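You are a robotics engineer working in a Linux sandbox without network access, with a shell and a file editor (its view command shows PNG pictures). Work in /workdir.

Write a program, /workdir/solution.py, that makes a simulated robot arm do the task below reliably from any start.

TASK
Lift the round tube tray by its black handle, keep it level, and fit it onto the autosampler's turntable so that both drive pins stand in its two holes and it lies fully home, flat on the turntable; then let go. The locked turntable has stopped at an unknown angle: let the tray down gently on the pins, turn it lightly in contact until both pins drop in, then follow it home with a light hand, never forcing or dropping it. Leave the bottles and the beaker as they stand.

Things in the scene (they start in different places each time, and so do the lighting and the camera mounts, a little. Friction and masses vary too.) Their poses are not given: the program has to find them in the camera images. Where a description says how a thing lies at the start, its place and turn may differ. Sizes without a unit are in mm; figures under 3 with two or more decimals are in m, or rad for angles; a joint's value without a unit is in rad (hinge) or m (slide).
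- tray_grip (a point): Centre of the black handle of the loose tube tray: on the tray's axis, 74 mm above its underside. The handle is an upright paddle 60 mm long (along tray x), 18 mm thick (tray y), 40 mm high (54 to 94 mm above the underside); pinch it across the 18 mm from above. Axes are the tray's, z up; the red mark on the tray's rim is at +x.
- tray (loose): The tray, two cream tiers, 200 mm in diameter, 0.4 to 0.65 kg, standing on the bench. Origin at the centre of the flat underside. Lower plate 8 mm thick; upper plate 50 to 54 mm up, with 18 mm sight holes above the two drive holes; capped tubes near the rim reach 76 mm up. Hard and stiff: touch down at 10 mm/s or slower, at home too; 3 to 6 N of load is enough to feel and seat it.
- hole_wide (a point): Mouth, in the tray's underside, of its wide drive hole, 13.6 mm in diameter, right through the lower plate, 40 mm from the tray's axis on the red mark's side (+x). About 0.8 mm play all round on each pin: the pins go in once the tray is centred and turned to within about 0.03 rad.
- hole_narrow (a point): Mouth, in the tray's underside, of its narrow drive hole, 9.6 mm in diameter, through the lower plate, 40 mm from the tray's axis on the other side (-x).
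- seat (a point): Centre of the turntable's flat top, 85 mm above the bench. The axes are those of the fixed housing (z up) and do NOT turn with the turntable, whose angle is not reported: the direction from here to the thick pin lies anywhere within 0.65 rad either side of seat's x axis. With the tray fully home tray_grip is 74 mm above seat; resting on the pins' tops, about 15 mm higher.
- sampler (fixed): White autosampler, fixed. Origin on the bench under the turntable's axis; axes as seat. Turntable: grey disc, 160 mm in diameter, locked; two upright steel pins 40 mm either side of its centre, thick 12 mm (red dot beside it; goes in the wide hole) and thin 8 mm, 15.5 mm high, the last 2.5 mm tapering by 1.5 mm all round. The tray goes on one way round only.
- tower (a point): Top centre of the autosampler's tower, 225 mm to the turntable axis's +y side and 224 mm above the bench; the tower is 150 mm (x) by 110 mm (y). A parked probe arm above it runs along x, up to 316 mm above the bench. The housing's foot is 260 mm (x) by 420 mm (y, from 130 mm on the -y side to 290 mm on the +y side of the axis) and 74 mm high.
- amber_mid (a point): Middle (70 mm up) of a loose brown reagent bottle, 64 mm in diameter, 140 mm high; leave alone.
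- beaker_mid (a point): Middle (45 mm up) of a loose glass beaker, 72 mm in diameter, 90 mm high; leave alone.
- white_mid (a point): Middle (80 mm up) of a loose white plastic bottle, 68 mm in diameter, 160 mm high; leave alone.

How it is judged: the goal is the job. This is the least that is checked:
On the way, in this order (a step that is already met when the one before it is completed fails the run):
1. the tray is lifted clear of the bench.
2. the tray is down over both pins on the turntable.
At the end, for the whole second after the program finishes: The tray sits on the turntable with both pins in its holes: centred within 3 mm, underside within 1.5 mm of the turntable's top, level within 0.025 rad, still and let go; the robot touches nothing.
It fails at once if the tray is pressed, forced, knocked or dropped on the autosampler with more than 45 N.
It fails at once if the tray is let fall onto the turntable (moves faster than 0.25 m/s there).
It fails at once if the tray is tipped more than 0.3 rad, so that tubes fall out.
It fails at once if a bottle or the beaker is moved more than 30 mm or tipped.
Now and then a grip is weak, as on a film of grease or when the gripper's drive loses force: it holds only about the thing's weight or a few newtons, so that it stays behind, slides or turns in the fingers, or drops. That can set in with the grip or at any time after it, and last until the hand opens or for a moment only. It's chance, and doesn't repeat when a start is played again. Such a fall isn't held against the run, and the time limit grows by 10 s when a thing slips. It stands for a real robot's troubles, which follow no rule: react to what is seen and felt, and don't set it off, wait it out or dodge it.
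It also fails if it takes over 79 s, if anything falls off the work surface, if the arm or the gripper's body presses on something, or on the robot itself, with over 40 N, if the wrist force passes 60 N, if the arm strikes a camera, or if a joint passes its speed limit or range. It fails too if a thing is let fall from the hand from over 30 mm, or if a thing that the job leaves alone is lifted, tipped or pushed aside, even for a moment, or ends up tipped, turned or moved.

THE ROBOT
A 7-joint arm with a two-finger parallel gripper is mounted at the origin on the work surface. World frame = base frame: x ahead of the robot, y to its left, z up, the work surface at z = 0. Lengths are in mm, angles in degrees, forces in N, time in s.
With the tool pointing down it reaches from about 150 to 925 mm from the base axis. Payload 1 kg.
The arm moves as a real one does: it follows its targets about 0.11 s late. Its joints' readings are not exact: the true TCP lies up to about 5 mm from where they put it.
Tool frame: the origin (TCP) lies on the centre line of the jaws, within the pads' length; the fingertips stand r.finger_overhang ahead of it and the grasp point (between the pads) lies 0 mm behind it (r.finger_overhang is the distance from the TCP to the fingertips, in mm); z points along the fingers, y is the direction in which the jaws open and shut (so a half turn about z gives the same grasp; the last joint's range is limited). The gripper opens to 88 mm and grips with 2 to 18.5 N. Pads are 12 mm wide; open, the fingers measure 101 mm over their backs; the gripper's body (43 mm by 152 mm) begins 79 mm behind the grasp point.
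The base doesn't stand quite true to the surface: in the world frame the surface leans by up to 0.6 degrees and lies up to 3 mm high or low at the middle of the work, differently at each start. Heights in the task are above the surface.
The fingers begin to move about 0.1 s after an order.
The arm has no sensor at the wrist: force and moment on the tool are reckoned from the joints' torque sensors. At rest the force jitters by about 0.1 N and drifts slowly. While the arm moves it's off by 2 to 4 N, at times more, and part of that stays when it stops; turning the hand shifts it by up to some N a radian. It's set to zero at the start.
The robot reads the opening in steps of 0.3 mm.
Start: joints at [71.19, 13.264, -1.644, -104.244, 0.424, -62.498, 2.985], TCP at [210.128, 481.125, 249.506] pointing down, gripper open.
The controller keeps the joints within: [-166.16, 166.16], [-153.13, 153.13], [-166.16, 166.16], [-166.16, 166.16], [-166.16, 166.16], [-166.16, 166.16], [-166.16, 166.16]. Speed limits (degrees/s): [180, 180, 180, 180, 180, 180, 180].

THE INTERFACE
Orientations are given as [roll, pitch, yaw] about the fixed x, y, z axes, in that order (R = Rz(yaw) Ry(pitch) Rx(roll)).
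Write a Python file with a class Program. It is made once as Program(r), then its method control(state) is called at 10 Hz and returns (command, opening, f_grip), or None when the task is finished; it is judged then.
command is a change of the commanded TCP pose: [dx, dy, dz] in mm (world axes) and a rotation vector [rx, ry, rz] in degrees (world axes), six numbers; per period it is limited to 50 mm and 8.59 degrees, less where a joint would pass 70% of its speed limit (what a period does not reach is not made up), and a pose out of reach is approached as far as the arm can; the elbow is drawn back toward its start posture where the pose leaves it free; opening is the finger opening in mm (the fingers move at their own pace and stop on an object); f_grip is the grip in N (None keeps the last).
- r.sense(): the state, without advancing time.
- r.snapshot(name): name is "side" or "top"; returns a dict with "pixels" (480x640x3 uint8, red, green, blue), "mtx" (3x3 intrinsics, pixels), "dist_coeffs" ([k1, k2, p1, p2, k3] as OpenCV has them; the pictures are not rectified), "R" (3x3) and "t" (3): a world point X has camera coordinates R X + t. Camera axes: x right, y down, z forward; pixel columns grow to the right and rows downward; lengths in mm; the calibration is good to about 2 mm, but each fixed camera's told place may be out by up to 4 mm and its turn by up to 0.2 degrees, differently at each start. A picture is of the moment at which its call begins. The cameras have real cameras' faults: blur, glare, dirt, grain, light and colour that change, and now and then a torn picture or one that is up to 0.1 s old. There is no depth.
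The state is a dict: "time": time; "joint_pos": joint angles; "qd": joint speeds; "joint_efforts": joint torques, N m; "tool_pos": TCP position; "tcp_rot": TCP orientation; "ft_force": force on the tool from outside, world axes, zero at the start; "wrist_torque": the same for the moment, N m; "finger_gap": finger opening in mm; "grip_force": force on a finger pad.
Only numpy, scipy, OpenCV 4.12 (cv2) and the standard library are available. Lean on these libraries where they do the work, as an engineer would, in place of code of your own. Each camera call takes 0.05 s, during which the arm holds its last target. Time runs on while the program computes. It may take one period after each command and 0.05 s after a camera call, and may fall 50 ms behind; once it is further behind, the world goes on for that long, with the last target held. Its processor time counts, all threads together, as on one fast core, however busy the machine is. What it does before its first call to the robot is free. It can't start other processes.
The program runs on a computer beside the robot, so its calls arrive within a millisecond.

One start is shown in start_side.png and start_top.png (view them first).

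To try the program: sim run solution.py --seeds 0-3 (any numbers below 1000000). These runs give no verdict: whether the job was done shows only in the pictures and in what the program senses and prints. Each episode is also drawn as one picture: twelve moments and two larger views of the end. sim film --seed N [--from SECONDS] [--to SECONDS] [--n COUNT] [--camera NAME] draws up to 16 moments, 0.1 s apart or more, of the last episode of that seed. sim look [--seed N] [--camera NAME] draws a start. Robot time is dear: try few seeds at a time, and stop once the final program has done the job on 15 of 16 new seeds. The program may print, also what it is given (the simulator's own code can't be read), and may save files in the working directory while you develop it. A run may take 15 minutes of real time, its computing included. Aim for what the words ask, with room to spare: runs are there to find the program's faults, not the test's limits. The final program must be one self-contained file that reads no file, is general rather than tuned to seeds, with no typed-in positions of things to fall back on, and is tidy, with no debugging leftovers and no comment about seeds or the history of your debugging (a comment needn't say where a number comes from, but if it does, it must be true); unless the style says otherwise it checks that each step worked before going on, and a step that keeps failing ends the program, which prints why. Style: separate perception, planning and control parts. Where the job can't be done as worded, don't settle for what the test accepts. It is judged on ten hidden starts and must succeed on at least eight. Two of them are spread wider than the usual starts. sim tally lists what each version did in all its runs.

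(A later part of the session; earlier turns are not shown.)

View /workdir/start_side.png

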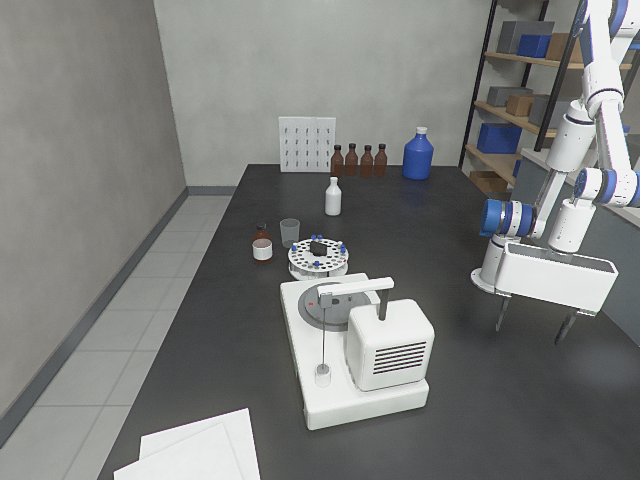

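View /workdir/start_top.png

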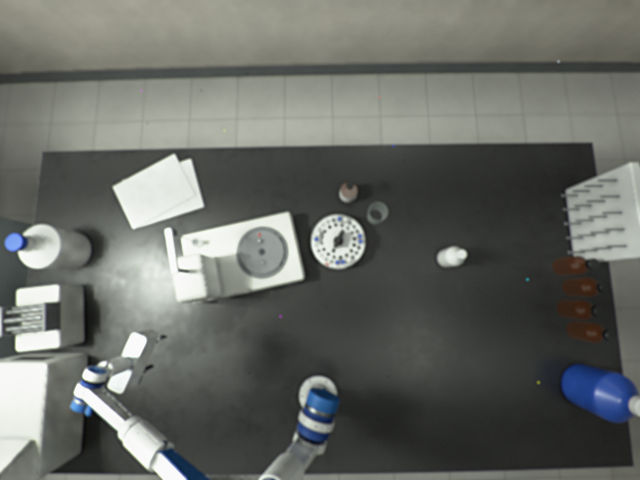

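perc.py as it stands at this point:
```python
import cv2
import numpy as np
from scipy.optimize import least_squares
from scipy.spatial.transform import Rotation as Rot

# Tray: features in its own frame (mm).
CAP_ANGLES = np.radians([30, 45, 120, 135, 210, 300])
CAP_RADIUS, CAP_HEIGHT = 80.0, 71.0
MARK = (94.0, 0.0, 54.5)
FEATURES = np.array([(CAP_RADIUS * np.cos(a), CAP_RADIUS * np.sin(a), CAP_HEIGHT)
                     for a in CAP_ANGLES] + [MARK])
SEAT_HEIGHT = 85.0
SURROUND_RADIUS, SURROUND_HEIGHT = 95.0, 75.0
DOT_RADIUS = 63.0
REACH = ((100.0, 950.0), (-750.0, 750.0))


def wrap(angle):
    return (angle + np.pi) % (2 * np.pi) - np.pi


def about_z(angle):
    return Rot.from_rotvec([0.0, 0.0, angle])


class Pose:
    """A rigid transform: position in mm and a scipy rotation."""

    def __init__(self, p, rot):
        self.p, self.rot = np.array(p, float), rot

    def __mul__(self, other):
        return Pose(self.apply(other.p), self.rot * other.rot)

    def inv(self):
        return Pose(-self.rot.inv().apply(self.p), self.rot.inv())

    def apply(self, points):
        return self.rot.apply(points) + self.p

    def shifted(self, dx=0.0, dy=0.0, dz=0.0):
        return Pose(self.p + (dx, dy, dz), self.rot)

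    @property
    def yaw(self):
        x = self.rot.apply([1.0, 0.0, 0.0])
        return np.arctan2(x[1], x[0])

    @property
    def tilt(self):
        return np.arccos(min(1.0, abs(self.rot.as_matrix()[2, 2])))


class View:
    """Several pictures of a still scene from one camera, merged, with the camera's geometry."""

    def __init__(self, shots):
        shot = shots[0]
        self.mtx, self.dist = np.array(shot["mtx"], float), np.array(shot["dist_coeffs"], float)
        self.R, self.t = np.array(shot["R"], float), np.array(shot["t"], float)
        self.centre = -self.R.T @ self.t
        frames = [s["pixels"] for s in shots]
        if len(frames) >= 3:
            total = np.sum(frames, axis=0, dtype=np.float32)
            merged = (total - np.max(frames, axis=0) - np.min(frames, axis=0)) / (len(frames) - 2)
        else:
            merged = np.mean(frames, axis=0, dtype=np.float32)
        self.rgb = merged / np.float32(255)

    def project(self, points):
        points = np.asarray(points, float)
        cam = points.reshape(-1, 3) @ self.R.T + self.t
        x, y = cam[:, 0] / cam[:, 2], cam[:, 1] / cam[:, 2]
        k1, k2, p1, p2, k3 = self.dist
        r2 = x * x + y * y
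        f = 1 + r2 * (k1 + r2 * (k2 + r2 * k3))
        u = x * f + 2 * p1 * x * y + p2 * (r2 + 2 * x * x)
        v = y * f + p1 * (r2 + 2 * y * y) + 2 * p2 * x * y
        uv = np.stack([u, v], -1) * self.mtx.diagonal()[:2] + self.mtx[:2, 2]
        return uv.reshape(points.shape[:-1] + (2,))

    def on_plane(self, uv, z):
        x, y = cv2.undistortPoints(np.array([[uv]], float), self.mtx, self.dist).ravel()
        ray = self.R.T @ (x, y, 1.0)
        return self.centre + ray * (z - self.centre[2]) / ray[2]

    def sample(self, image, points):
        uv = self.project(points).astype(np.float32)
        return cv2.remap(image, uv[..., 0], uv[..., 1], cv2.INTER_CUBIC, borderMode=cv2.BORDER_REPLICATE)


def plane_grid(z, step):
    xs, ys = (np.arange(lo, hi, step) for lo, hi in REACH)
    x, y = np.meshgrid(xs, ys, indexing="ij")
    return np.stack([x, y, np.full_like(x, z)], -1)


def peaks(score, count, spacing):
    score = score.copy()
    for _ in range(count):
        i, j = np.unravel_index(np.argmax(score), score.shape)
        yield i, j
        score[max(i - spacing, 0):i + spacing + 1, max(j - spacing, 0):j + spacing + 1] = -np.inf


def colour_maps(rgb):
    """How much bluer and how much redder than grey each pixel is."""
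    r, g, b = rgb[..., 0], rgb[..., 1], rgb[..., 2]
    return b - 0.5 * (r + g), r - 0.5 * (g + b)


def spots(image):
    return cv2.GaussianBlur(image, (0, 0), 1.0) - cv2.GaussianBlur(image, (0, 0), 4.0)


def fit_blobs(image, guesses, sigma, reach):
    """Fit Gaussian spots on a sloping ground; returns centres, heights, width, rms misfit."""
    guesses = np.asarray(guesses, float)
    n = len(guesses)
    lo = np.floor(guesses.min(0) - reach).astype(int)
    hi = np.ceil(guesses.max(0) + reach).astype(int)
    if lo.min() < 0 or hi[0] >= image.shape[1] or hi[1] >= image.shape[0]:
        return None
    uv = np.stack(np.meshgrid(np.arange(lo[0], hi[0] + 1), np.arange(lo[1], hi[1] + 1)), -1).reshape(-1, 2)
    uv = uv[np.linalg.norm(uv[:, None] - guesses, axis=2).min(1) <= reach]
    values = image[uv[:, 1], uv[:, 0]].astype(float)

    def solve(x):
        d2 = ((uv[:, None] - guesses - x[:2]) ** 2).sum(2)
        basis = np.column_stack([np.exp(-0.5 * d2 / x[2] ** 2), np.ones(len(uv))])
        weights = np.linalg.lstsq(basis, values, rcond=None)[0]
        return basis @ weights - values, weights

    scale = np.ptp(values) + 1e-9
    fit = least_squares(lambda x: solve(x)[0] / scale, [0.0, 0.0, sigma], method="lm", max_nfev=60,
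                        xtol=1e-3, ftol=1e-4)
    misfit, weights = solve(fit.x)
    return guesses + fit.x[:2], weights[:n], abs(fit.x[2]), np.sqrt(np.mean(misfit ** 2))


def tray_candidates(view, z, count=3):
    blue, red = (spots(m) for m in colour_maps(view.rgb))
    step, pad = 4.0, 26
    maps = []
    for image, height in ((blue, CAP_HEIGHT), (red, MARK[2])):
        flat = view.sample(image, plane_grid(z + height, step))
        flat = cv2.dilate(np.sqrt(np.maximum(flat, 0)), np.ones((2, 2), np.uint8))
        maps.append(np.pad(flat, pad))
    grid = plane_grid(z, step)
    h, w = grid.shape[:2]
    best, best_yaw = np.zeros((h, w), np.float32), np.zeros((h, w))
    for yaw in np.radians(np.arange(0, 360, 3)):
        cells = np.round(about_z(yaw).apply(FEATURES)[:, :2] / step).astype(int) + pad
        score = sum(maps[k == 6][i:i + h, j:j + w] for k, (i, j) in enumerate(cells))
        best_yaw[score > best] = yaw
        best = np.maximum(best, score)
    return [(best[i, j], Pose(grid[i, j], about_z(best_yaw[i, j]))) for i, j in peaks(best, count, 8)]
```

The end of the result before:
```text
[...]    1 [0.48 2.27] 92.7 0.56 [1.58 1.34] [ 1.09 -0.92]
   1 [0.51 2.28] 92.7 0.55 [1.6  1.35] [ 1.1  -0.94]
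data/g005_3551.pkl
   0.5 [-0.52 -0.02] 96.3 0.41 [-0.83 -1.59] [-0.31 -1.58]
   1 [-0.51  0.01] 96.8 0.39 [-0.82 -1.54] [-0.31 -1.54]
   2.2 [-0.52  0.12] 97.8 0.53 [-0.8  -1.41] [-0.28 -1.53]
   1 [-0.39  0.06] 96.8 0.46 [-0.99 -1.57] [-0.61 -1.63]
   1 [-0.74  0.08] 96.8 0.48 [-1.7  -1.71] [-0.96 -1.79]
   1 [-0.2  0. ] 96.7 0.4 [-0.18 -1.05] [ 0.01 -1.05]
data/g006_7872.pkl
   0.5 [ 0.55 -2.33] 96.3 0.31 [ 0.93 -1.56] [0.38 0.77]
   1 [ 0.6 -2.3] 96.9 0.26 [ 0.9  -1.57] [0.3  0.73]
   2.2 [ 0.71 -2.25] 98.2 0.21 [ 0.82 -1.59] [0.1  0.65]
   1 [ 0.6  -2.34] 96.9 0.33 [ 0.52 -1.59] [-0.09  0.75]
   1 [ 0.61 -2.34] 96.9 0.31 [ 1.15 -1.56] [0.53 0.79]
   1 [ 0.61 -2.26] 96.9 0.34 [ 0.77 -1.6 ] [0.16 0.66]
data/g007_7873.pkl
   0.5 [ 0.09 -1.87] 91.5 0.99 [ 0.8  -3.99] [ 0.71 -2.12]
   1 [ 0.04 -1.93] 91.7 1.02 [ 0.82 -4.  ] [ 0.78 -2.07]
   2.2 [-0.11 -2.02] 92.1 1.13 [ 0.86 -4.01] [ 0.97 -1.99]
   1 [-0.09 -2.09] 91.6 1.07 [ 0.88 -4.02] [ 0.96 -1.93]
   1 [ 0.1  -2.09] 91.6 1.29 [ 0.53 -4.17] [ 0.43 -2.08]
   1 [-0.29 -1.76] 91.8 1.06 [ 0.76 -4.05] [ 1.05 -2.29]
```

```bash
cd /workdir; python3 - <<'E'
s=open('perc.py').read()
s=s.replace("np.radians([30, 45, 120, 135, 210, 300])","np.radians([22.5, 37.5, 112.5, 127.5, 202.5, 292.5])").replace("80.0, 71.0","82.0, 71.0").replace("(94.0, 0.0, 54.5)","(95.0, 0.0, 54.5)")
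s+='''

GROUPS = ([0, 1], [2, 3], [4], [5], [6])


def sight_features(view, pose):
    """Picture positions of the tray's coloured features near where the pose puts them."""
    uv = view.project(pose.apply(FEATURES))
    lo = np.maximum(uv.min(0).astype(int) - 14, 0)
    hi = uv.max(0).astype(int) + 15
    patch = view.rgb[lo[1]:hi[1], lo[0]:hi[0]]
    pixels = patch.reshape(-1, 3)
    bright = pixels.sum(1)
    white = np.median(pixels[bright >= np.percentile(bright, 60)], axis=0)
    blue, red = (cv2.GaussianBlur(m, (0, 0), 0.8) for m in colour_maps(patch / white))
    found = {}
    for group in GROUPS:
        blob = fit_blobs(red if group == [6] else blue, uv[group] - lo, 1.8, 5.0)
        if blob is None:
            continue
        centres, heights, width, misfit = blob
        shift = np.linalg.norm(centres[0] + lo - uv[group[0]])
        if shift < 3.5 and 1.0 < width < 2.8 and heights.min() > max(0.08, 5 * misfit, 0.5 * heights.max()):
            found.update(zip(group, centres + lo))
    return found


def fit_top(view, pose):
    for _ in range(2):
        found = sight_features(view, pose)
        k = list(found)
        uv = np.array([found[i] for i in k])
        def make(x):
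            return Pose(pose.p + (x[0], x[1], 0), about_z(x[2] / 100) * pose.rot)
        fit = least_squares(lambda x: (view.project(make(x).apply(FEATURES[k])) - uv).ravel(), np.zeros(3), loss="soft_l1", f_scale=0.3)
        pose = make(fit.x)
    return pose, k, np.sqrt(np.mean(fit.fun ** 2))


def find_seat(top):
    L = top.rgb[..., 1].copy()
    grid=plane_grid(75,4.); g=top.sample(L,grid)
    yy,xx=np.mgrid[-30:31,-30:31]*4; r=np.hypot(xx,yy)
    T=(np.clip((r-95)/8,-1,1)*(r<118)*(r>76)).astype(np.float32); T[r<12]=-1
    m=cv2.matchTemplate(g,T,cv2.TM_CCOEFF_NORMED,mask=(T!=0).astype(np.float32))
    pk=list(peaks(m,3,10)); c=grid[pk[0][0]+30,pk[0][1]+30]
    for it in range(2):
        a=np.linspace(0,2*np.pi,120,endpoint=False); rr=np.arange(82,108,.5)
        dirs=np.stack([np.cos(a),np.sin(a),0*a],1)
        pr=top.sample(L,c+dirs[:,None]*rr[None,:,None])
        gr=np.maximum(np.gradient(cv2.GaussianBlur(pr,(9,1),2),axis=1),0); gr=np.maximum(gr-.5*gr.max(1,keepdims=True),0)
        e=(gr*rr).sum(1)/gr.sum(1)
        s=least_squares(lambda x:dirs[:,:2]@x[:2]+x[2]-e,[0,0,95],loss='soft_l1',f_scale=.3); c=c+[*s.x[:2],0]
    r=fit_blobs(-L,[top.project([*c[:2],85])],2.2,6)
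    h=top.on_plane(r[0][0],85)
    print('ring',c,'hub',h)
    h[:2]=(h[:2]+c[:2])/2
    rd=colour_maps(top.rgb)[1]
    k=np.argmax(top.sample(rd,h+dirs[None]*63)[0]); r2=fit_blobs(rd,[top.project(h+dirs[k]*63)],1.6,5); dd=top.on_plane(r2[0][0],85)-h
    return Pose(h,about_z(np.arctan2(dd[1],dd[0])))
'''
open('perc.py','w').write(s)
E
cat > exp.py <<'E'
import pickle,os
np.set_printoptions(precision=2,suppress=True,linewidth=170)
DOWN=Rot.from_euler('x',180,degrees=True)
class Program:
    def __init__(s,r):
        s.r=r; s.log=[]; s.shots=[]; s.g=s.run(); s.open=88; s.f=18.5; s.tag=''
    def control(s,st):
        s.st=st; s.tcp=Pose(st['tool_pos'],Rot.from_euler('xyz',st['tcp_rot'],degrees=True))
        if not s.log: s.cmd=s.tcp
        s.log.append((s.tag,st,s.cmd.p,s.cmd.yaw))
        try: t=next(s.g)
        except Exception as e:
            if not isinstance(e,StopIteration): import traceback; print(traceback.format_exc())
            pickle.dump((s.log,s.shots),open('/workdir/data/e_%d.pkl'%os.getpid(),'wb')); print(os.getpid()); return None
        c=[*(t.p-s.cmd.p),*(t.rot*s.cmd.rot.inv()).as_rotvec(degrees=True)]; s.cmd=t
        return c,s.open,s.f
    def look(s,n=4):
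        d={c:[s.r.snapshot(c) for _ in range(n)] for c in ('top','side')}
        s.shots.append((s.tag,s.st,d)); return View(d['top']),View(d['side'])
    def wait(s,n):
        for _ in range(n): yield s.cmd
    def move(s,p,yaw,v=250,tmin=.8):
        p0=s.cmd.p; y0=s.yaw; T=max(tmin,np.linalg.norm(p-p0)/v,abs(yaw-y0)/.9); n=int(T*10)
        for i in range(1,n+1):
            u=.5-.5*np.cos(np.pi*i/n); s.yaw=y0+u*(yaw-y0)
            yield Pose(p0+u*(np.array(p)-p0),about_z(s.yaw)*DOWN)
    def run(s):
        s.tag='start'; top,side=s.look(); s.yaw=s.tcp.yaw
        seat=find_seat(top); tray,k,e=fit_top(top,tray_candidates(top,0)[0][1]); print(seat.p,seat.yaw,tray.p,tray.yaw,k,e)
        az=np.arctan2(tray.p[1],tray.p[0]); d=0 if abs(wrap(tray.yaw-az))<2.7 else np.pi
        gy=az+wrap(tray.yaw+d-az); az2=np.arctan2(seat.p[1],seat.p[0]); fy=az2+wrap(seat.yaw+d-az2)
        yield from s.move(np.array([260,380,330]),s.yaw)
        s.open=50
        yield from s.move(tray.p+[0,0,250],gy)
        yield from s.move(tray.p+[0,0,120],gy)
        s.tag='down';yield from s.move(tray.p+[0,0,75],gy); yield from s.wait(4); s.look(3)
        s.tag='close'; s.open=0; yield from s.wait(12); top,side=s.look(3)
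        s.tag='lift'; yield from s.move(tray.p+[0,0,95],gy); yield from s.wait(6); s.look(3)
        yield from s.move(tray.p+[0,0,255],gy,150)
        s.tag='carry'; yield from s.move(seat.p+[0,0,170],fy,200)
        s.tag='lower'; yield from s.move(seat.p+[0,0,75+15.5+14],fy,100); yield from s.wait(5)
        for it in range(2):
            s.tag='hover'; top,side=s.look()
            g=Pose(s.tcp.p-[0,0,75],about_z(s.tcp.yaw-d))
            t,k,e=fit_top(top,g); print('hover',t.p-seat.p,wrap(t.yaw-seat.yaw),k,e)
            yield from s.move(s.cmd.p+[*(seat.p-t.p)[:2],0],s.yaw+wrap(seat.yaw-t.yaw)); yield from s.wait(4)
        fy=s.yaw
        yield from s.move(s.cmd.p,fy-.16); yield from s.wait(3)
        s.tag='touch'
        for i in range(8): yield s.cmd.shifted(dz=-.3)
        f0=np.mean([l[1]['ft_force'][2] for l in s.log[-3:]])
        while s.st['ft_force'][2]-f0<3 and s.cmd.p[2]>150: yield s.cmd.shifted(dz=-.3)
        s.tag='rest'; yield from s.wait(5); s.look(3); z0=s.tcp.p[2]
        s.tag='turn'
        for i in range(130):
            ld=s.st['ft_force'][2]-f0
            if s.tcp.p[2]>z0-2 and s.yaw<fy+.16: s.yaw+=.006
            yield Pose(s.cmd.p+[0,0,np.clip((ld-4)*.06,-.4,.4)],about_z(s.yaw)*DOWN)
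        s.tag='home'; s.look(3)
        if s.tcp.p[2]<z0-13:
            s.open=50; yield from s.wait(10); yield from s.move(s.cmd.p+[0,0,100],s.yaw); yield from s.move(np.array([300,250,330]),s.yaw); yield from s.wait(3);s.tag='end'; s.look()
E
cat perc.py exp.py > dev.py; sim run dev.py --seeds 1
cat > pl.py <<'E'
import pickle,sys,numpy as np
np.set_printoptions(precision=2,suppress=True,linewidth=200,floatmode='fixed')
log,shots=pickle.load(open(sys.argv[1],'rb'))[:2]
a,b,k=map(float,sys.argv[2:5])
for tag,st,p,y in log[::int(k)]:
    if a<=st['time']<=b: print('%5.1f %-6s'%(st['time'],tag),st['tool_pos'],st['tool_pos']-p,'%.3f %.3f'%(y,np.radians(st['tcp_rot'][2])-y),st['ft_force'],st['wrist_torque'],'%.1f %.1f q7 %.0f'%(st['finger_gap'],st['grip_force'],st['joint_pos'][6]))
E
python3 pl.py $(ls -t data/e_*|head -1) 0 99 2
```

```text
seed 1: ran (42.14 s, 0.14 s of it while the program computed)
  peaks (forces smoothed over 0.04 s; joint_speed as a share of its limit): {'wrist_N': 5.44, 'joint_speed': 0.23}
  printed:
    ring [540.85 240.26  75.  ] hub [542.21 240.51  85.  ]
    [541.53 240.39  85.  ] -0.021859682058479515 [ 532.3  -168.78    0.  ] -1.2717185268548734 [0, 1, 2, 3, 4, 5, 6] 0.11741709983230003
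    hover [ 4.28  8.31 29.35] 0.0010836890792083054 [0, 1, 2, 3, 4, 5, 6] 0.15558444101276792
    hover [-0.44 -0.25 29.62] 0.0027272721700324354 [0, 1, 2, 3, 4, 5, 6] 0.1666679251085647
    10102
seed 1 drawn, picture: /workdir/pics/film_9_1.png
1 run
  0.0        [210.01 481.08 249.47] [0.00 0.00 0.00] 1.159 0.000 [0.00 0.00 0.00] [ 0.00 -0.01  0.00] 88.1 0.0 q7 3
  0.7 start  [211.74 477.29 254.39] [-5.59 11.01 -6.87] 1.159 0.004 [ 0.95  1.21 -0.59] [ 0.04 -0.01 -0.04] 88.1 0.0 q7 2
  0.9 start  [226.19 448.98 276.15] [ -8.82  18.44 -13.58] 1.159 0.002 [-0.52  2.33 -0.50] [0.04 0.03 0.15] 88.1 0.0 q7 -0
  1.1 start  [245.23 411.10 306.62] [ -7.45  16.29 -11.58] 1.159 -0.001 [ 0.83  1.01 -0.03] [-0.00 -0.00  0.01] 88.1 0.0 q7 -4
  1.3 start  [257.83 384.09 326.37] [-2.17  4.09 -3.63] 1.159 -0.002 [1.02 1.42 0.81] [ 0.06 -0.07  0.04] 88.1 0.0 q7 -7
  1.5 start  [261.53 378.26 330.07] [-2.14  5.65  1.15] 1.126 0.021 [0.63 1.45 2.04] [ 0.18 -0.13  0.04] 76.4 0.0 q7 -7
  1.7 start  [268.85 362.78 327.47] [-5.63 11.96  1.72] 1.030 0.051 [ 0.60  1.08 -0.35] [ 0.02 -0.01  0.01] 51.0 0.0 q7 -5
  1.9 start  [283.35 333.58 323.30] [-8.50 17.78  2.65] 0.875 0.078 [-0.78  0.83  0.06] [0.04 0.01 0.10] 49.9 0.0 q7 -1
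  2.1 start  [303.84 292.55 317.41] [-11.01  23.08   3.53] 0.669 0.101 [-1.53 -0.79 -1.59] [-0.06  0.16 -0.01] 49.9 0.0 q7 4
  2.3 start  [329.27 241.48 310.03] [-12.95  27.19   4.19] 0.425 0.120 [-2.92  0.65  0.30] [0.03 0.07 0.12] 49.9 0.0 q7 10
  2.5 start  [358.20 182.80 302.34] [-14.30  29.55   5.39] 0.155 0.132 [-4.56  0.62 -1.21] [0.04 0.23 0.08] 49.9 0.0 q7 16
  2.7 start  [387.98 119.86 292.36] [-16.08  30.21   4.69] -0.127 0.136 [-5.47  0.96 -1.16] [ 0.04  0.23 -0.04] 49.9 0.0 q7 21
  2.9 start  [419.12  56.74 283.10] [-16.07  29.82   4.58] -0.405 0.133 [-6.59  2.16  0.20] [ 0.04  0.15 -0.16] 49.9 0.0 q7 26
  3.1 start  [449.08  -3.88 274.33] [-15.14  27.70   4.33] -0.664 0.122 [-8.95  3.31  0.73] [ 0.05  0.18 -0.35] 49.9 0.0 q7 31
  3.3 start  [476.17 -58.84 266.34] [-13.41  23.84   3.79] -0.890 0.105 [-8.13  4.20  0.05] [ 0.10  0.21 -0.43] 49.9 0.0 q7 35
  3.5 start  [ 499.28 -105.18  259.61] [-10.62  18.46   3.03] -1.072 0.083 [-7.23  6.60  1.05] [ 0.10  0.17 -0.44] 49.9 0.0 q7 40
  3.7 start  [ 515.65 -141.90  254.87] [-8.44 10.33  2.46] -1.198 0.052 [-9.29  6.24 -0.98] [ 0.25  0.25 -0.69] 49.9 0.0 q7 44
  3.9 start  [ 526.56 -163.03  251.63] [-4.82  3.89  1.36] -1.264 0.023 [-9.31  8.04 -0.58] [ 0.26  0.25 -0.76] 49.9 0.0 q7 48
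  4.1 start  [ 531.76 -168.82  249.44] [-0.54 -0.04  4.39] -1.272 0.001 [-9.43  8.53 -0.67] [ 0.26  0.26 -0.77] 49.9 0.0 q7 49
  4.3 start  [ 533.49 -168.79  230.10] [ 1.19 -0.01 20.22] -1.272 0.000 [-8.69  7.41  0.42] [ 0.18  0.22 -0.71] 49.9 0.0 q7 50
  4.5 start  [ 532.97 -168.56  184.69] [ 0.67  0.22 24.56] -1.272 0.000 [-9.22  5.01 -0.45] [ 0.18  0.24 -0.76] 49.9 0.0 q7 49
  4.7 start  [ 532.15 -168.31  139.71] [-0.15  0.47 14.76] -1.272 0.000 [-8.95  7.33  0.24] [ 0.14  0.23 -0.72] 49.9 0.0 q7 49
  4.9 down   [ 532.17 -168.41  120.48] [-0.13  0.37  2.20] -1.272 0.000 [-7.44  7.03  1.79] [ 0.01  0.19 -0.62] 49.9 0.0 q7 49
  5.1 down   [ 533.08 -168.86  113.57] [ 0.78 -0.08  7.46] -1.272 0.000 [-8.35  6.46  1.16] [ 0.07  0.22 -0.68] 49.9 0.0 q7 49
  5.3 down   [ 532.54 -168.71   97.22] [0.24 0.07 8.33] -1.272 0.000 [-7.43  8.49  1.18] [ 0.15  0.20 -0.63] 49.9 0.0 q7 50
  5.5 down   [ 532.18 -168.70   81.47] [-0.12  0.08  4.75] -1.272 -0.000 [-8.96  6.38  0.99] [ 0.07  0.24 -0.72] 49.9 0.0 q7 50
  5.7 down   [ 532.25 -168.76   75.11] [-0.05  0.02  0.11] -1.272 -0.000 [-9.44  7.18  1.11] [ 0.10  0.24 -0.80] 49.9 0.0 q7 50
  5.9 down   [ 532.18 -168.74   74.07] [-0.12  0.04 -0.93] -1.272 -0.000 [-9.70  6.17  1.21] [ 0.07  0.25 -0.79] 49.9 0.0 q7 51
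  6.4 close  [ 532.38 -168.84   75.00] [ 0.09 -0.06 -0.00] -1.272 -0.000 [-10.67   6.75   1.15] [ 0.08  0.27 -0.86] 49.9 0.0 q7 51
  6.6 close  [ 532.43 -168.62   75.01] [0.13 0.15 0.01] -1.272 0.000 [-10.34   6.85   1.18] [ 0.09  0.25 -0.84] 20.6 0.0 q7 52
  6.8 close  [ 532.53 -168.61   75.02] [0.23 0.17 0.02] -1.272 0.000 [-9.30  6.70  0.89] [ 0.05  0.31 -0.84] 17.9 18.5 q7 52
  7.0 close  [ 532.51 -168.61   74.98] [ 0.21  0.17 -0.02] -1.272 0.000 [-9.48  6.77  0.68] [ 0.07  0.29 -0.83] 17.9 18.5 q7 53
  7.2 close  [ 532.53 -168.58   74.99] [ 0.23  0.20 -0.01] -1.272 0.000 [-8.96  6.93  0.38] [ 0.08  0.26 -0.82] 17.9 18.5 q7 53
  7.4 close  [ 532.47 -168.59   74.97] [ 0.17  0.19 -0.03] -1.272 0.000 [-9.14  7.00  0.31] [ 0.09  0.26 -0.83] 17.9 18.5 q7 53
  7.9 lift   [ 532.28 -168.67   74.98] [-0.02  0.11 -0.78] -1.272 0.000 [-9.00  6.74 -1.12] [ 0.07  0.28 -0.79] 17.9 18.5 q7 54
  8.1 lift   [ 530.71 -168.51   76.93] [-1.59  0.27 -4.24] -1.272 -0.001 [-8.78  6.76 -2.85] [ 0.05  0.22 -0.74] 17.9 18.4 q7 54
  8.3 lift   [ 530.71 -168.50   84.23] [-1.59  0.28 -4.60] -1.272 -0.000 [-9.62  6.55 -3.68] [ 0.12  0.26 -0.76] 17.9 18.4 q7 55
  8.5 lift   [ 532.06 -168.69   91.96] [-0.24  0.09 -2.28] -1.272 -0.000 [-9.27  6.73 -3.88] [ 0.15  0.26 -0.78] 17.9 18.4 q7 55
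  8.7 lift   [ 532.30 -168.73   94.89] [ 0.01  0.05 -0.11] -1.272 -0.000 [-9.74  6.73 -3.63] [ 0.14  0.28 -0.78] 17.9 18.4 q7 55
  8.9 lift   [ 532.83 -168.82   95.19] [ 0.53 -0.04  0.19] -1.272 0.000 [-9.92  6.95 -3.41] [ 0.13  0.27 -0.81] 17.9 18.4 q7 55
  9.1 lift   [ 533.24 -168.96   95.52] [ 0.94 -0.18  0.52] -1.272 0.000 [-9.87  6.70 -3.90] [ 0.15  0.26 -0.80] 17.9 18.4 q7 56
  9.6 lift   [ 532.41 -168.82   95.63] [ 0.11 -0.04 -3.28] -1.272 -0.000 [-9.25  7.16 -3.48] [ 0.11  0.22 -0.76] 17.9 18.4 q7 56
  9.8 lift   [ 530.50 -168.21  110.95] [ -1.80   0.57 -17.03] -1.272 -0.000 [-11.50   6.99  -4.12] [ 0.15  0.33 -0.93] 17.9 18.4 q7 56
 10.0 lift   [ 531.67 -168.58  151.44] [ -0.63   0.20 -23.56] -1.272 -0.000 [-9.44  5.97 -6.71] [ 0.34  0.28 -0.78] 17.9 18.4 q7 56
 10.2 lift   [ 532.03 -168.76  200.38] [ -0.27   0.02 -21.65] -1.272 -0.000 [-5.96  6.58 -4.11] [ 0.19  0.16 -0.48] 17.9 18.4 q7 57
 10.4 lift   [ 532.29 -168.88  239.80] [ -0.01  -0.10 -11.28] -1.272 -0.000 [-7.68  6.37 -3.77] [ 0.17  0.21 -0.62] 17.9 18.4 q7 57
 10.6 carry  [ 532.28 -168.45  254.56] [-0.07 -2.19 -0.44] -1.264 -0.006 [-7.51  7.85 -4.00] [ 0.19  0.20 -0.61] 17.9 18.4 q7 57
 10.8 carry  [ 532.66 -159.07  255.23] [ -0.14 -12.59   0.23] -1.204 -0.036 [-8.10  5.40 -3.59] [-0.00  0.23 -0.65] 17.9 18.4 q7 57
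 11.0 carry  [ 533.26 -128.46  254.97] [ -0.39 -19.60  -0.03] -1.089 -0.059 [-7.87  6.40 -3.81] [ 0.11  0.22 -0.58] 17.9 18.4 q7 55
 11.2 carry  [534.56 -82.15 255.14] [ -0.26 -25.07   0.14] -0.931 -0.077 [-8.13  4.74 -2.82] [-0.03  0.20 -0.53] 17.9 18.4 q7 53
 11.4 carry  [535.87 -24.83 255.20] [ -0.32 -28.63   0.20] -0.745 -0.088 [-6.55  4.85 -4.80] [ 0.15  0.22 -0.32] 17.9 18.4 q7 49
 11.6 carry  [537.13  38.31 255.23] [ -0.50 -29.50   0.23] -0.549 -0.091 [-7.04  2.95 -6.20] [ 0.22  0.28 -0.32] 17.9 18.4 q7 46
 11.8 carry  [537.17 101.10 255.58] [ -1.84 -27.58   0.58] -0.363 -0.085 [-8.76  1.98 -6.41] [ 0.19  0.40 -0.38] 17.9 18.4 q7 42
 12.0 carry  [538.21 157.88 255.62] [ -1.97 -22.59   0.62] -0.205 -0.070 [-6.69  1.32 -3.97] [ 0.06  0.17 -0.21] 17.9 18.4 q7 39
 12.2 carry  [540.00 202.28 255.35] [ -1.02 -15.81   0.35] -0.090 -0.049 [-5.64  1.68 -6.13] [ 0.15  0.29 -0.07] 17.9 18.4 q7 36
 12.4 carry  [541.21 230.33 254.93] [-0.27 -7.54 -0.07] -0.030 -0.024 [-6.93  0.49 -4.69] [ 0.07  0.23 -0.18] 17.9 18.4 q7 34
 12.6 lower  [541.14 241.35 254.58] [-0.39  0.97  2.08] -0.022 0.001 [-6.42  1.83 -1.87] [ 0.04  0.01 -0.04] 17.9 18.4 q7 33
 12.8 lower  [543.00 240.63 245.74] [ 1.47  0.24 10.96] -0.022 -0.000 [-7.39  1.46 -2.76] [-0.01  0.11 -0.08] 17.9 18.4 q7 32
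 13.0 lower  [541.80 240.28 221.51] [ 0.27 -0.10 11.79] -0.022 -0.000 [-4.70  0.49 -4.21] [ 0.02  0.14 -0.06] 17.9 18.4 q7 32
 13.2 lower  [541.39 240.26 198.80] [-0.14 -0.13  6.81] -0.022 0.000 [-6.77 -0.26 -4.52] [-0.02  0.18 -0.18] 17.9 18.4 q7 32
 13.4 lower  [541.50 240.35 189.73] [-0.04 -0.03  0.23] -0.022 0.000 [-5.12  1.15 -3.63] [ 0.00  0.09 -0.05] 17.9 18.4 q7 32
 13.6 lower  [540.94 240.13 189.19] [-0.59 -0.26 -0.31] -0.022 0.000 [-5.18  1.14 -3.39] [ 0.00  0.10 -0.05] 17.9 18.4 q7 32
 13.8 lower  [541.26 240.25 189.35] [-0.27 -0.13 -0.15] -0.022 0.000 [-4.75  1.67 -4.20] [ 0.03  0.13 -0.00] 17.9 18.4 q7 32
 14.4 hover  [541.48 239.95 189.52] [0.57 0.78 0.02] -0.022 0.000 [-5.58  1.77 -4.48] [ 0.05  0.19 -0.01] 17.9 18.4 q7 31
 14.6 hover  [541.34 238.25 189.29] [ 1.95  2.02 -0.21] -0.022 0.000 [-5.24  2.14 -4.85] [0.08 0.18 0.02] 17.9 18.4 q7 31
 14.8 hover  [538.96 234.75 189.13] [ 1.08  1.45 -0.37] -0.023 0.000 [-5.36  1.90 -4.89] [0.05 0.20 0.03] 17.9 18.4 q7 30
 15.0 hover  [537.68 232.50 189.51] [0.44 0.42 0.01] -0.023 -0.000 [-5.70  2.25 -4.41] [0.04 0.19 0.05] 17.9 18.4 q7 30
 15.2 hover  [537.20 232.07 189.58] [-0.05 -0.01  0.08] -0.023 0.000 [-5.86  1.58 -4.31] [ 0.03  0.19 -0.02] 17.9 18.4 q7 30
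 15.4 hover  [536.65 231.84 189.62] [-0.60 -0.24  0.12] -0.023 0.000 [-5.83  1.39 -4.78] [ 0.05  0.21 -0.02] 17.9 18.4 q7 30
 16.0 hover  [537.37 232.09 189.55] [ 0.06 -0.03  0.05] -0.023 0.000 [-6.84  1.23 -5.38] [ 0.05  0.28 -0.07] 17.9 18.4 q7 30
 16.2 hover  [537.55 232.22 189.54] [0.08 0.01 0.04] -0.024 0.000 [-7.07  0.70 -5.14] [ 0.04  0.28 -0.11] 17.9 18.4 q7 30
 16.4 hover  [537.76 232.37 189.54] [0.13 0.07 0.04] -0.025 0.000 [-7.19  0.66 -4.74] [ 0.04  0.27 -0.11] 17.9 18.4 q7 29
 16.6 hover  [537.90 232.45 189.52] [0.21 0.11 0.02] -0.026 0.000 [-7.06  0.83 -4.97] [ 0.03  0.26 -0.11] 17.9 18.4 q7 29
 16.8 hover  [537.85 232.42 189.54] [0.16 0.09 0.04] -0.026 0.000 [-7.39  0.65 -4.90] [ 0.02  0.27 -0.13] 17.9 18.4 q7 29
 17.0 hover  [537.81 232.39 189.54] [0.12 0.06 0.04] -0.026 0.000 [-7.46  0.72 -5.00] [ 0.01  0.26 -0.13] 17.9 18.4 q7 29
 17.2 hover  [537.82 232.40 189.55] [0.13 0.07 0.05] -0.049 0.014 [-7.46  1.51 -4.56] [ 0.03  0.21 -0.08] 17.9 18.4 q7 30
 17.4 hover  [537.81 232.37 189.53] [0.12 0.04 0.03] -0.106 0.028 [-6.66  1.27 -5.40] [ 0.05  0.27 -0.09] 17.9 18.4 q7 32
 17.6 hover  [537.80 232.39 189.53] [0.11 0.05 0.03] -0.162 0.026 [-7.00  1.68 -4.91] [ 0.07  0.24 -0.10] 17.9 18.4 q7 35
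 17.8 hover  [537.80 232.41 189.54] [0.11 0.07 0.04] -0.186 0.009 [-7.12  2.98 -4.86] [ 0.10  0.26 -0.05] 17.9 18.4 q7 37
 18.0 hover  [537.80 232.44 189.55] [0.10 0.10 0.05] -0.186 0.000 [-7.13  3.07 -4.36] [ 0.08  0.23 -0.02] 17.9 18.4 q7 37
 18.2 touch  [537.80 232.33 189.50] [ 0.11 -0.00  0.30] -0.186 -0.000 [-7.05  2.76 -4.36] [ 0.07  0.20 -0.04] 17.9 18.4 q7 37
 18.4 touch  [537.85 232.38 189.08] [0.16 0.04 0.48] -0.186 -0.001 [-7.16  2.56 -3.79] [ 0.06  0.20 -0.09] 17.9 18.4 q7 37
 18.6 touch  [538.17 232.55 188.66] [0.47 0.21 0.66] -0.186 -0.000 [-7.31  2.59 -4.32] [ 0.06  0.20 -0.09] 17.9 18.4 q7 37
 18.8 touch  [538.43 232.70 188.26] [0.74 0.36 0.86] -0.186 -0.000 [-7.09  1.98 -4.50] [ 0.06  0.22 -0.11] 17.9 18.4 q7 37
 19.0 touch  [538.04 232.52 187.33] [0.35 0.19 0.53] -0.186 -0.000 [-6.79  0.99 -3.83] [-0.00  0.17 -0.17] 17.9 18.4 q7 37
 19.2 touch  [537.91 232.41 186.61] [0.22 0.08 0.41] -0.186 -0.000 [-6.86  0.64 -3.69] [-0.00  0.17 -0.22] 17.9 18.4 q7 37
 19.4 touch  [537.84 232.40 185.95] [0.15 0.07 0.35] -0.186 0.000 [-6.26  0.57 -4.12] [-0.01  0.16 -0.18] 17.9 18.4 q7 37
 19.6 touch  [537.83 232.37 185.34] [0.13 0.04 0.34] -0.186 0.000 [-6.09  0.24 -4.25] [-0.00  0.17 -0.22] 17.9 18.4 q7 37
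 19.8 touch  [537.82 232.38 184.74] [0.12 0.05 0.34] -0.186 0.000 [-6.80 -0.04 -4.57] [-0.01  0.19 -0.24] 17.9 18.4 q7 37
 20.0 touch  [537.81 232.38 184.13] [0.12 0.04 0.33] -0.186 0.000 [-6.85 -0.48 -4.41] [-0.01  0.21 -0.27] 17.9 18.4 q7 37
 20.2 touch  [537.79 232.39 183.52] [0.10 0.05 0.32] -0.186 0.000 [-7.12 -0.11 -4.47] [ 0.00  0.22 -0.28] 17.9 18.4 q7 37
 20.4 touch  [537.80 232.38 182.92] [0.11 0.04 0.32] -0.186 -0.000 [-7.10 -0.27 -4.97] [ 0.02  0.27 -0.27] 17.9 18.4 q7 37
 20.6 touch  [537.81 232.37 182.31] [0.11 0.04 0.31] -0.186 0.000 [-6.70 -0.52 -5.00] [ 0.01  0.24 -0.29] 17.9 18.4 q7 37
 20.8 touch  [537.81 232.39 181.72] [0.12 0.06 0.32] -0.186 0.000 [-7.01 -1.02 -4.18] [-0.03  0.19 -0.34] 17.9 18.4 q7 37
 21.0 touch  [537.81 232.38 181.13] [0.12 0.04 0.33] -0.186 -0.000 [-6.57 -1.12 -4.44] [-0.02  0.21 -0.33] 17.9 18.4 q7 37
 21.2 touch  [537.81 232.39 180.52] [0.12 0.05 0.32] -0.186 0.000 [-6.09 -1.35 -4.69] [-0.03  0.22 -0.34] 17.9 18.4 q7 37
 21.4 touch  [537.81 232.37 179.92] [0.12 0.04 0.32] -0.186 -0.000 [-6.57 -1.36 -4.52] [-0.03  0.20 -0.34] 17.9 18.4 q7 37
 21.6 touch  [537.80 232.38 179.32] [0.11 0.04 0.32] -0.186 0.000 [-6.49 -0.86 -4.13] [-0.03  0.17 -0.30] 17.9 18.4 q7 37
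 21.8 touch  [537.80 232.37 178.71] [0.11 0.03 0.31] -0.186 0.000 [-6.13 -0.93 -4.22] [-0.03  0.17 -0.28] 17.9 18.4 q7 37
 22.0 touch  [537.82 232.37 178.14] [0.12 0.04 0.34] -0.186 -0.000 [-6.91 -0.80 -4.48] [-0.03  0.21 -0.33] 17.9 18.4 q7 37
 22.2 touch  [537.80 232.38 177.52] [0.11 0.04 0.32] -0.186 -0.000 [-6.64 -0.66 -4.40] [-0.02  0.20 -0.29] 17.9 18.4 q7 37
 22.4 touch  [537.81 232.37 176.94] [0.12 0.04 0.34] -0.186 -0.000 [-6.61 -0.91 -3.87] [-0.03  0.17 -0.29] 17.9 18.4 q7 37
 22.6 touch  [537.80 232.40 176.33] [0.11 0.06 0.33] -0.186 0.000 [-6.86 -0.11 -3.65] [-0.04  0.15 -0.28] 17.9 18.4 q7 37
 22.8 touch  [537.82 232.37 175.73] [0.13 0.03 0.33] -0.186 -0.000 [-6.26 -0.05 -3.66] [-0.04  0.13 -0.24] 17.9 18.4 q7 37
 23.0 touch  [537.81 232.39 175.12] [0.12 0.05 0.32] -0.186 0.000 [-6.45  0.08 -3.63] [-0.04  0.13 -0.23] 17.9 18.4 q7 37
 23.2 touch  [538.00 232.37 174.85] [0.30 0.04 0.65] -0.186 -0.000 [-6.84  0.60 -1.82] [-0.06  0.19 -0.20] 17.9 18.4 q7 37
 23.4 rest   [538.25 232.45 174.78] [0.56 0.11 0.88] -0.186 -0.000 [-7.21  0.11  0.38] [-0.12  0.30 -0.22] 17.9 18.4 q7 37
 23.6 rest   [538.25 232.46 174.77] [0.55 0.13 0.87] -0.186 -0.000 [-7.23  0.27  1.82] [-0.11  0.36 -0.19] 17.9 18.4 q7 37
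 23.8 rest   [538.24 232.47 174.73] [0.55 0.13 0.83] -0.186 -0.000 [-7.58  0.41  3.25] [-0.12  0.38 -0.20] 17.9 18.4 q7 37
 24.3 turn   [538.35 232.49 174.68] [0.65 0.15 0.17] -0.174 -0.006 [-7.00  0.37  5.05] [-0.15  0.24 -0.23] 17.9 18.5 q7 37
 24.5 turn   [538.42 232.30 174.66] [ 0.73 -0.03 -0.46] -0.162 -0.006 [-6.77  0.64  4.06] [-0.07  0.22 -0.21] 17.9 18.5 q7 36
 24.7 turn   [538.22 232.15 174.65] [ 0.53 -0.18 -1.03] -0.150 -0.006 [-5.70  1.04  3.31] [-0.10  0.05 -0.14] 17.9 18.5 q7 35
 24.9 turn   [537.47 232.17 174.67] [-0.22 -0.16 -1.38] -0.138 -0.006 [-5.55  0.55  1.17] [-0.08  0.01 -0.17] 17.9 18.4 q7 35
 25.1 turn   [536.74 232.20 174.75] [-0.95 -0.13 -1.37] -0.126 -0.005 [-5.09  0.96 -1.41] [-0.02  0.11 -0.12] 17.9 18.4 q7 34
 25.3 turn   [536.63 232.28 174.81] [-1.06 -0.06 -1.17] -0.114 -0.005 [-5.31  1.64 -2.36] [ 0.00  0.10 -0.02] 17.9 18.4 q7 34
 25.5 turn   [536.77 232.19 174.93] [-0.92 -0.14 -0.73] -0.102 -0.005 [-5.38  2.04 -3.65] [ 0.02  0.12 -0.02] 17.9 18.4 q7 33
 25.7 turn   [537.30 232.19 175.02] [-0.39 -0.14 -0.22] -0.090 -0.006 [-4.94  1.80 -4.22] [ 0.02  0.14 -0.01] 17.9 18.4 q7 32
 25.9 turn   [537.66 232.34 174.99] [-0.03  0.00  0.18] -0.078 -0.006 [-4.75  2.39 -4.07] [0.04 0.14 0.03] 17.9 18.4 q7 32
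 26.1 turn   [537.99 232.48 174.97] [0.30 0.15 0.64] -0.066 -0.006 [-4.47  1.00 -4.41] [ 0.02  0.15 -0.05] 17.9 18.4 q7 31
 26.3 turn   [537.87 232.42 174.58] [0.18 0.08 0.77] -0.054 -0.006 [-4.56  1.37 -4.81] [ 0.05  0.20 -0.02] 17.9 18.4 q7 30
 26.5 turn   [537.88 232.41 174.29] [0.19 0.08 1.04] -0.042 -0.006 [-4.79  1.12 -5.09] [ 0.03  0.23 -0.07] 17.9 18.4 q7 30
 26.7 turn   [537.86 232.40 173.49] [0.17 0.07 0.82] -0.030 -0.006 [-4.77  0.35 -4.72] [ 0.02  0.20 -0.09] 17.9 18.4 q7 29
 26.9 turn   [537.82 232.37 172.54] [0.13 0.04 0.39] -0.018 -0.006 [-4.85  0.32 -4.25] [ 0.01  0.17 -0.09] 17.9 18.4 q7 28
 27.1 turn   [537.84 232.41 171.95] [0.15 0.08 0.32] -0.018 0.000 [-4.69  0.34 -5.02] [ 0.02  0.20 -0.10] 17.9 18.4 q7 28
 27.3 turn   [537.93 232.52 171.33] [0.23 0.18 0.25] -0.018 0.001 [-4.51 -0.16 -5.54] [-0.03  0.21 -0.12] 17.9 18.4 q7 28
 27.5 turn   [537.88 232.39 170.76] [0.19 0.06 0.31] -0.018 0.000 [-4.97 -0.06 -5.42] [ 0.01  0.26 -0.14] 17.9 18.4 q7 28
 27.7 turn   [537.83 232.40 170.17] [0.14 0.06 0.34] -0.018 0.000 [-5.03 -0.33 -5.39] [-0.00  0.21 -0.14] 17.9 18.4 q7 28
 27.9 turn   [537.82 232.40 169.56] [0.13 0.06 0.31] -0.018 0.000 [-5.13  0.30 -5.38] [ 0.00  0.20 -0.09] 17.9 18.4 q7 28
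 28.1 turn   [537.81 232.43 169.01] [0.12 0.09 0.35] -0.018 0.000 [-4.58  0.14 -5.12] [-0.01  0.19 -0.08] 17.9 18.4 q7 28
 28.3 turn   [537.81 232.38 168.41] [0.12 0.05 0.33] -0.018 0.000 [-4.32 -0.00 -5.31] [ 0.01  0.20 -0.09] 17.9 18.4 q7 28
 28.5 turn   [537.80 232.37 167.80] [0.11 0.04 0.33] -0.018 0.000 [-4.07 -0.30 -5.10] [-0.02  0.17 -0.13] 17.9 18.4 q7 28
 28.7 turn   [537.81 232.38 167.21] [0.12 0.04 0.32] -0.018 0.000 [-4.30 -0.25 -5.57] [-0.01  0.22 -0.12] 17.9 18.4 q7 28
 28.9 turn   [537.79 232.37 166.59] [0.10 0.04 0.34] -0.018 -0.000 [-4.44  0.02 -5.97] [ 0.01  0.22 -0.11] 17.9 18.4 q7 28
 29.1 turn   [537.81 232.38 165.92] [0.11 0.05 0.34] -0.018 0.000 [-3.99  0.47 -5.62] [ 0.01  0.23 -0.04] 17.9 18.4 q7 28
 29.3 turn   [537.80 232.38 165.28] [0.11 0.04 0.35] -0.018 -0.000 [-3.85  0.96 -5.84] [ 0.03  0.23 -0.02] 17.9 18.4 q7 28
 29.5 turn   [537.81 232.36 164.63] [0.11 0.03 0.35] -0.018 -0.000 [-4.29  0.96 -5.82] [ 0.02  0.21 -0.03] 17.9 18.4 q7 28
 29.7 turn   [537.81 232.37 163.98] [0.12 0.04 0.32] -0.018 0.000 [-3.92  0.79 -5.58] [ 0.01  0.20 -0.01] 17.9 18.4 q7 28
 29.9 turn   [537.80 232.37 163.35] [0.11 0.04 0.32] -0.018 -0.000 [-4.30  0.40 -5.92] [ 0.01  0.23 -0.06] 17.9 18.4 q7 28
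 30.1 turn   [537.79 232.36 162.71] [0.10 0.03 0.33] -0.018 0.000 [-4.58  0.31 -5.05] [ 0.01  0.20 -0.10] 17.9 18.4 q7 28
 30.3 turn   [537.81 232.36 162.11] [0.12 0.02 0.32] -0.018 -0.000 [-4.68  0.84 -5.59] [ 0.02  0.24 -0.04] 17.9 18.4 q7 28
 30.5 turn   [537.78 232.37 161.51] [0.09 0.04 0.32] -0.018 0.000 [-4.30  1.83 -5.42] [0.04 0.22 0.02] 17.9 18.4 q7 28
 30.7 turn   [537.81 232.40 160.91] [0.11 0.06 0.35] -0.018 0.000 [-4.39  1.84 -5.74] [0.04 0.23 0.04] 17.9 18.4 q7 28
 30.9 turn   [537.80 232.37 160.25] [0.11 0.04 0.34] -0.018 0.000 [-4.10  1.89 -5.40] [0.05 0.21 0.04] 17.9 18.4 q7 28
 31.1 turn   [537.91 232.34 159.75] [0.22 0.01 0.45] -0.018 -0.000 [-4.22  1.66 -5.10] [0.05 0.26 0.03] 17.9 18.4 q7 28
 31.3 turn   [538.13 232.29 159.53] [ 0.44 -0.04  0.76] -0.018 -0.000 [-4.75  0.52 -3.35] [0.03 0.35 0.02] 17.9 18.4 q7 28
 31.5 turn   [538.27 232.19 159.35] [ 0.57 -0.15  0.90] -0.018 -0.000 [-5.03  0.29 -1.45] [0.04 0.45 0.01] 17.9 18.4 q7 28
 31.7 turn   [538.39 232.23 159.33] [ 0.70 -0.10  0.97] -0.018 -0.000 [-5.58  0.19  0.23] [-0.00  0.53 -0.02] 17.9 18.4 q7 28
 31.9 turn   [538.38 232.22 159.32] [ 0.69 -0.11  0.84] -0.018 -0.001 [-6.11 -0.14  1.82] [-0.07  0.59 -0.02] 17.9 18.4 q7 28
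 32.1 turn   [538.39 232.24 159.34] [ 0.70 -0.09  0.56] -0.018 -0.000 [-6.00 -0.31  2.50] [-0.10  0.57 -0.02] 17.9 18.4 q7 28
 32.3 turn   [538.38 232.24 159.32] [ 0.69 -0.10  0.21] -0.018 -0.000 [-5.51 -0.63  2.49] [-0.12  0.52 -0.03] 17.9 18.4 q7 28
 32.5 turn   [538.37 232.23 159.32] [ 0.68 -0.11 -0.09] -0.018 -0.000 [-3.99 -0.30  1.33] [-0.07  0.23 -0.02] 17.9 18.4 q7 28
 32.7 turn   [538.26 232.24 159.33] [ 0.57 -0.10 -0.25] -0.018 -0.000 [-3.28  0.01  0.48] [-0.02  0.05 -0.05] 17.9 18.5 q7 28
 32.9 turn   [538.11 232.24 159.33] [ 0.41 -0.10 -0.35] -0.018 -0.001 [-2.76  0.16  0.59] [-0.00 -0.11 -0.11] 17.9 18.5 q7 28
 33.1 turn   [538.01 232.20 159.36] [ 0.32 -0.13 -0.43] -0.018 -0.001 [-2.01  0.33  0.29] [ 0.03 -0.25 -0.15] 17.9 18.5 q7 28
 33.3 turn   [537.93 232.22 159.40] [ 0.24 -0.12 -0.48] -0.018 -0.000 [-1.80  0.14 -0.30] [ 0.02 -0.35 -0.15] 17.9 18.5 q7 28
 33.5 turn   [537.89 232.21 159.45] [ 0.20 -0.12 -0.45] -0.018 -0.000 [-1.52 -0.30 -0.39] [-0.02 -0.38 -0.17] 17.9 18.5 q7 27
 33.7 turn   [537.85 232.22 159.46] [ 0.15 -0.11 -0.44] -0.018 -0.000 [-1.61  0.04 -0.53] [-0.00 -0.40 -0.19] 17.9 18.5 q7 27
 33.9 turn   [537.75 232.25 159.55] [ 0.06 -0.09 -0.31] -0.018 -0.000 [-1.95 -0.16 -1.48] [-0.06 -0.38 -0.18] 17.9 18.5 q7 27
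 34.1 turn   [537.72 232.27 159.60] [ 0.03 -0.06 -0.10] -0.018 -0.000 [-1.98 -0.54 -1.76] [-0.11 -0.38 -0.20] 17.9 18.5 q7 27
 34.3 turn   [537.70 232.27 159.59] [ 0.01 -0.06  0.07] -0.018 -0.000 [-2.04 -0.12 -1.65] [-0.09 -0.38 -0.20] 17.9 18.5 q7 27
 34.5 turn   [537.71 232.27 159.60] [ 0.02 -0.06  0.25] -0.018 -0.000 [-2.46 -0.60 -1.57] [-0.18 -0.32 -0.21] 17.9 18.5 q7 27
 34.7 turn   [537.74 232.31 159.59] [ 0.05 -0.02  0.36] -0.018 -0.000 [-3.53 -0.98 -0.91] [-0.23 -0.17 -0.20] 17.9 18.5 q7 27
 34.9 turn   [537.79 232.29 159.59] [ 0.10 -0.04  0.41] -0.018 -0.000 [-3.64 -1.18 -0.11] [-0.25 -0.06 -0.20] 17.9 18.5 q7 27
 35.1 turn   [537.82 232.30 159.54] [ 0.13 -0.03  0.32] -0.018 0.000 [-4.00 -1.18 -0.08] [-0.28 -0.05 -0.21] 17.9 18.5 q7 27
 35.3 turn   [537.83 232.32 159.55] [ 0.14 -0.02  0.28] -0.018 0.000 [-3.71 -1.21  0.42] [-0.28 -0.05 -0.19] 17.9 18.5 q7 27
 35.5 turn   [537.84 232.29 159.53] [ 0.14 -0.05  0.17] -0.018 -0.000 [-3.82 -1.30  0.34] [-0.30 -0.06 -0.19] 17.9 18.5 q7 27
 35.7 turn   [537.83 232.32 159.52] [ 0.14 -0.01  0.08] -0.018 -0.000 [-3.95 -1.36  0.36] [-0.31 -0.07 -0.20] 17.9 18.5 q7 27
 35.9 turn   [537.83 232.31 159.53] [ 0.13 -0.02  0.02] -0.018 -0.000 [-3.54 -1.15  0.13] [-0.28 -0.11 -0.17] 17.9 18.5 q7 27
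 36.1 turn   [537.84 232.29 159.56] [ 0.15 -0.04  0.01] -0.018 -0.000 [-3.35 -1.27  0.14] [-0.29 -0.15 -0.18] 17.9 18.5 q7 27
 36.3 turn   [537.84 232.30 159.54] [ 0.15 -0.04 -0.05] -0.018 -0.000 [-3.49 -1.31 -0.12] [-0.29 -0.14 -0.19] 17.9 18.5 q7 27
 36.5 turn   [537.81 232.30 159.54] [ 0.12 -0.04 -0.08] -0.018 -0.000 [-3.04 -1.09 -0.58] [-0.27 -0.22 -0.20] 17.9 18.5 q7 27
 36.7 turn   [537.80 232.28 159.53] [ 0.11 -0.05 -0.07] -0.018 -0.000 [-2.51 -1.10 -0.71] [-0.24 -0.28 -0.20] 17.9 18.5 q7 27
 36.9 turn   [537.81 232.30 159.57] [ 0.12 -0.04  0.01] -0.018 -0.000 [-2.25 -0.96 -0.58] [-0.21 -0.34 -0.20] 17.9 18.5 q7 27
 37.1 turn   [537.79 232.28 159.56] [ 0.10 -0.06  0.04] -0.018 -0.000 [-2.19 -1.00 -0.61] [-0.21 -0.37 -0.20] 17.9 18.5 q7 27
 37.6 home   [536.36 233.43 159.38] [-1.34  1.09 -0.14] -0.018 0.001 [-5.71  1.09 -0.55] [ 0.03  0.16 -0.04] 29.4 0.0 q7 27
 37.8 home   [536.13 233.89 159.42] [-1.56  1.55 -0.10] -0.018 0.002 [-5.45  1.03 -0.33] [ 0.03  0.15 -0.07] 49.4 0.0 q7 27
 38.0 home   [536.54 233.78 159.42] [-1.15  1.44 -0.10] -0.018 0.003 [-5.56  1.68 -0.36] [ 0.05  0.19 -0.00] 49.9 0.0 q7 27
 38.2 home   [536.93 233.49 159.45] [-0.77  1.15 -0.07] -0.018 0.002 [-5.73  1.67 -0.04] [ 0.05  0.16 -0.00] 49.9 0.0 q7 27
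 38.4 home   [537.31 232.86 159.47] [-0.38  0.52 -0.05] -0.018 0.001 [-4.50  0.98 -0.47] [ 0.05  0.18 -0.04] 49.9 0.0 q7 27
 38.6 home   [536.91 232.25 163.38] [ -0.78  -0.08 -10.79] -0.018 0.000 [-4.62  1.25 -0.90] [ 0.06  0.18 -0.02] 49.9 0.0 q7 27
 38.8 home   [537.76 232.36 191.45] [  0.07   0.03 -18.08] -0.018 -0.000 [-5.22  1.61  0.08] [ 0.03  0.13 -0.03] 49.9 0.0 q7 27
 39.0 home   [538.46 232.00 229.34] [  0.77  -0.34 -15.53] -0.018 -0.001 [-4.51  0.17  0.65] [-0.01  0.06 -0.09] 49.9 0.0 q7 27
 39.2 home   [538.69 231.92 255.52] [ 1.00 -0.41 -4.00] -0.018 -0.001 [-5.69  2.14  1.14] [0.04 0.08 0.02] 49.9 0.0 q7 27
 39.4 home   [529.03 232.25 262.70] [19.14 -2.16 -5.06] -0.018 -0.004 [-4.57  1.54  0.48] [0.04 0.05 0.00] 49.9 0.0 q7 28
 39.6 home   [476.38 236.18 277.89] [ 36.90  -3.46 -10.75] -0.018 -0.004 [-4.32  1.78 -0.58] [0.07 0.14 0.03] 49.9 0.0 q7 31
 39.8 home   [397.62 242.68 301.95] [ 38.20  -2.90 -10.43] -0.018 -0.003 [-6.20  1.08  0.13] [ 0.02  0.17 -0.05] 49.9 0.0 q7 36
 40.0 home   [329.32 247.75 322.64] [22.15 -1.72 -5.23] -0.018 0.000 [-5.78 -0.03  0.11] [ 0.00  0.19 -0.12] 49.9 0.0 q7 42
 40.2 home   [301.77 249.90 330.63] [ 1.77 -0.10  0.63] -0.018 0.001 [-5.70  0.76  1.22] [-0.01  0.07 -0.08] 49.9 0.0 q7 45
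 40.4 home   [299.94 250.32 330.34] [-0.06  0.32  0.34] -0.018 0.001 [-6.83  1.60  1.01] [ 0.02  0.12 -0.05] 49.9 0.0 q7 45
```

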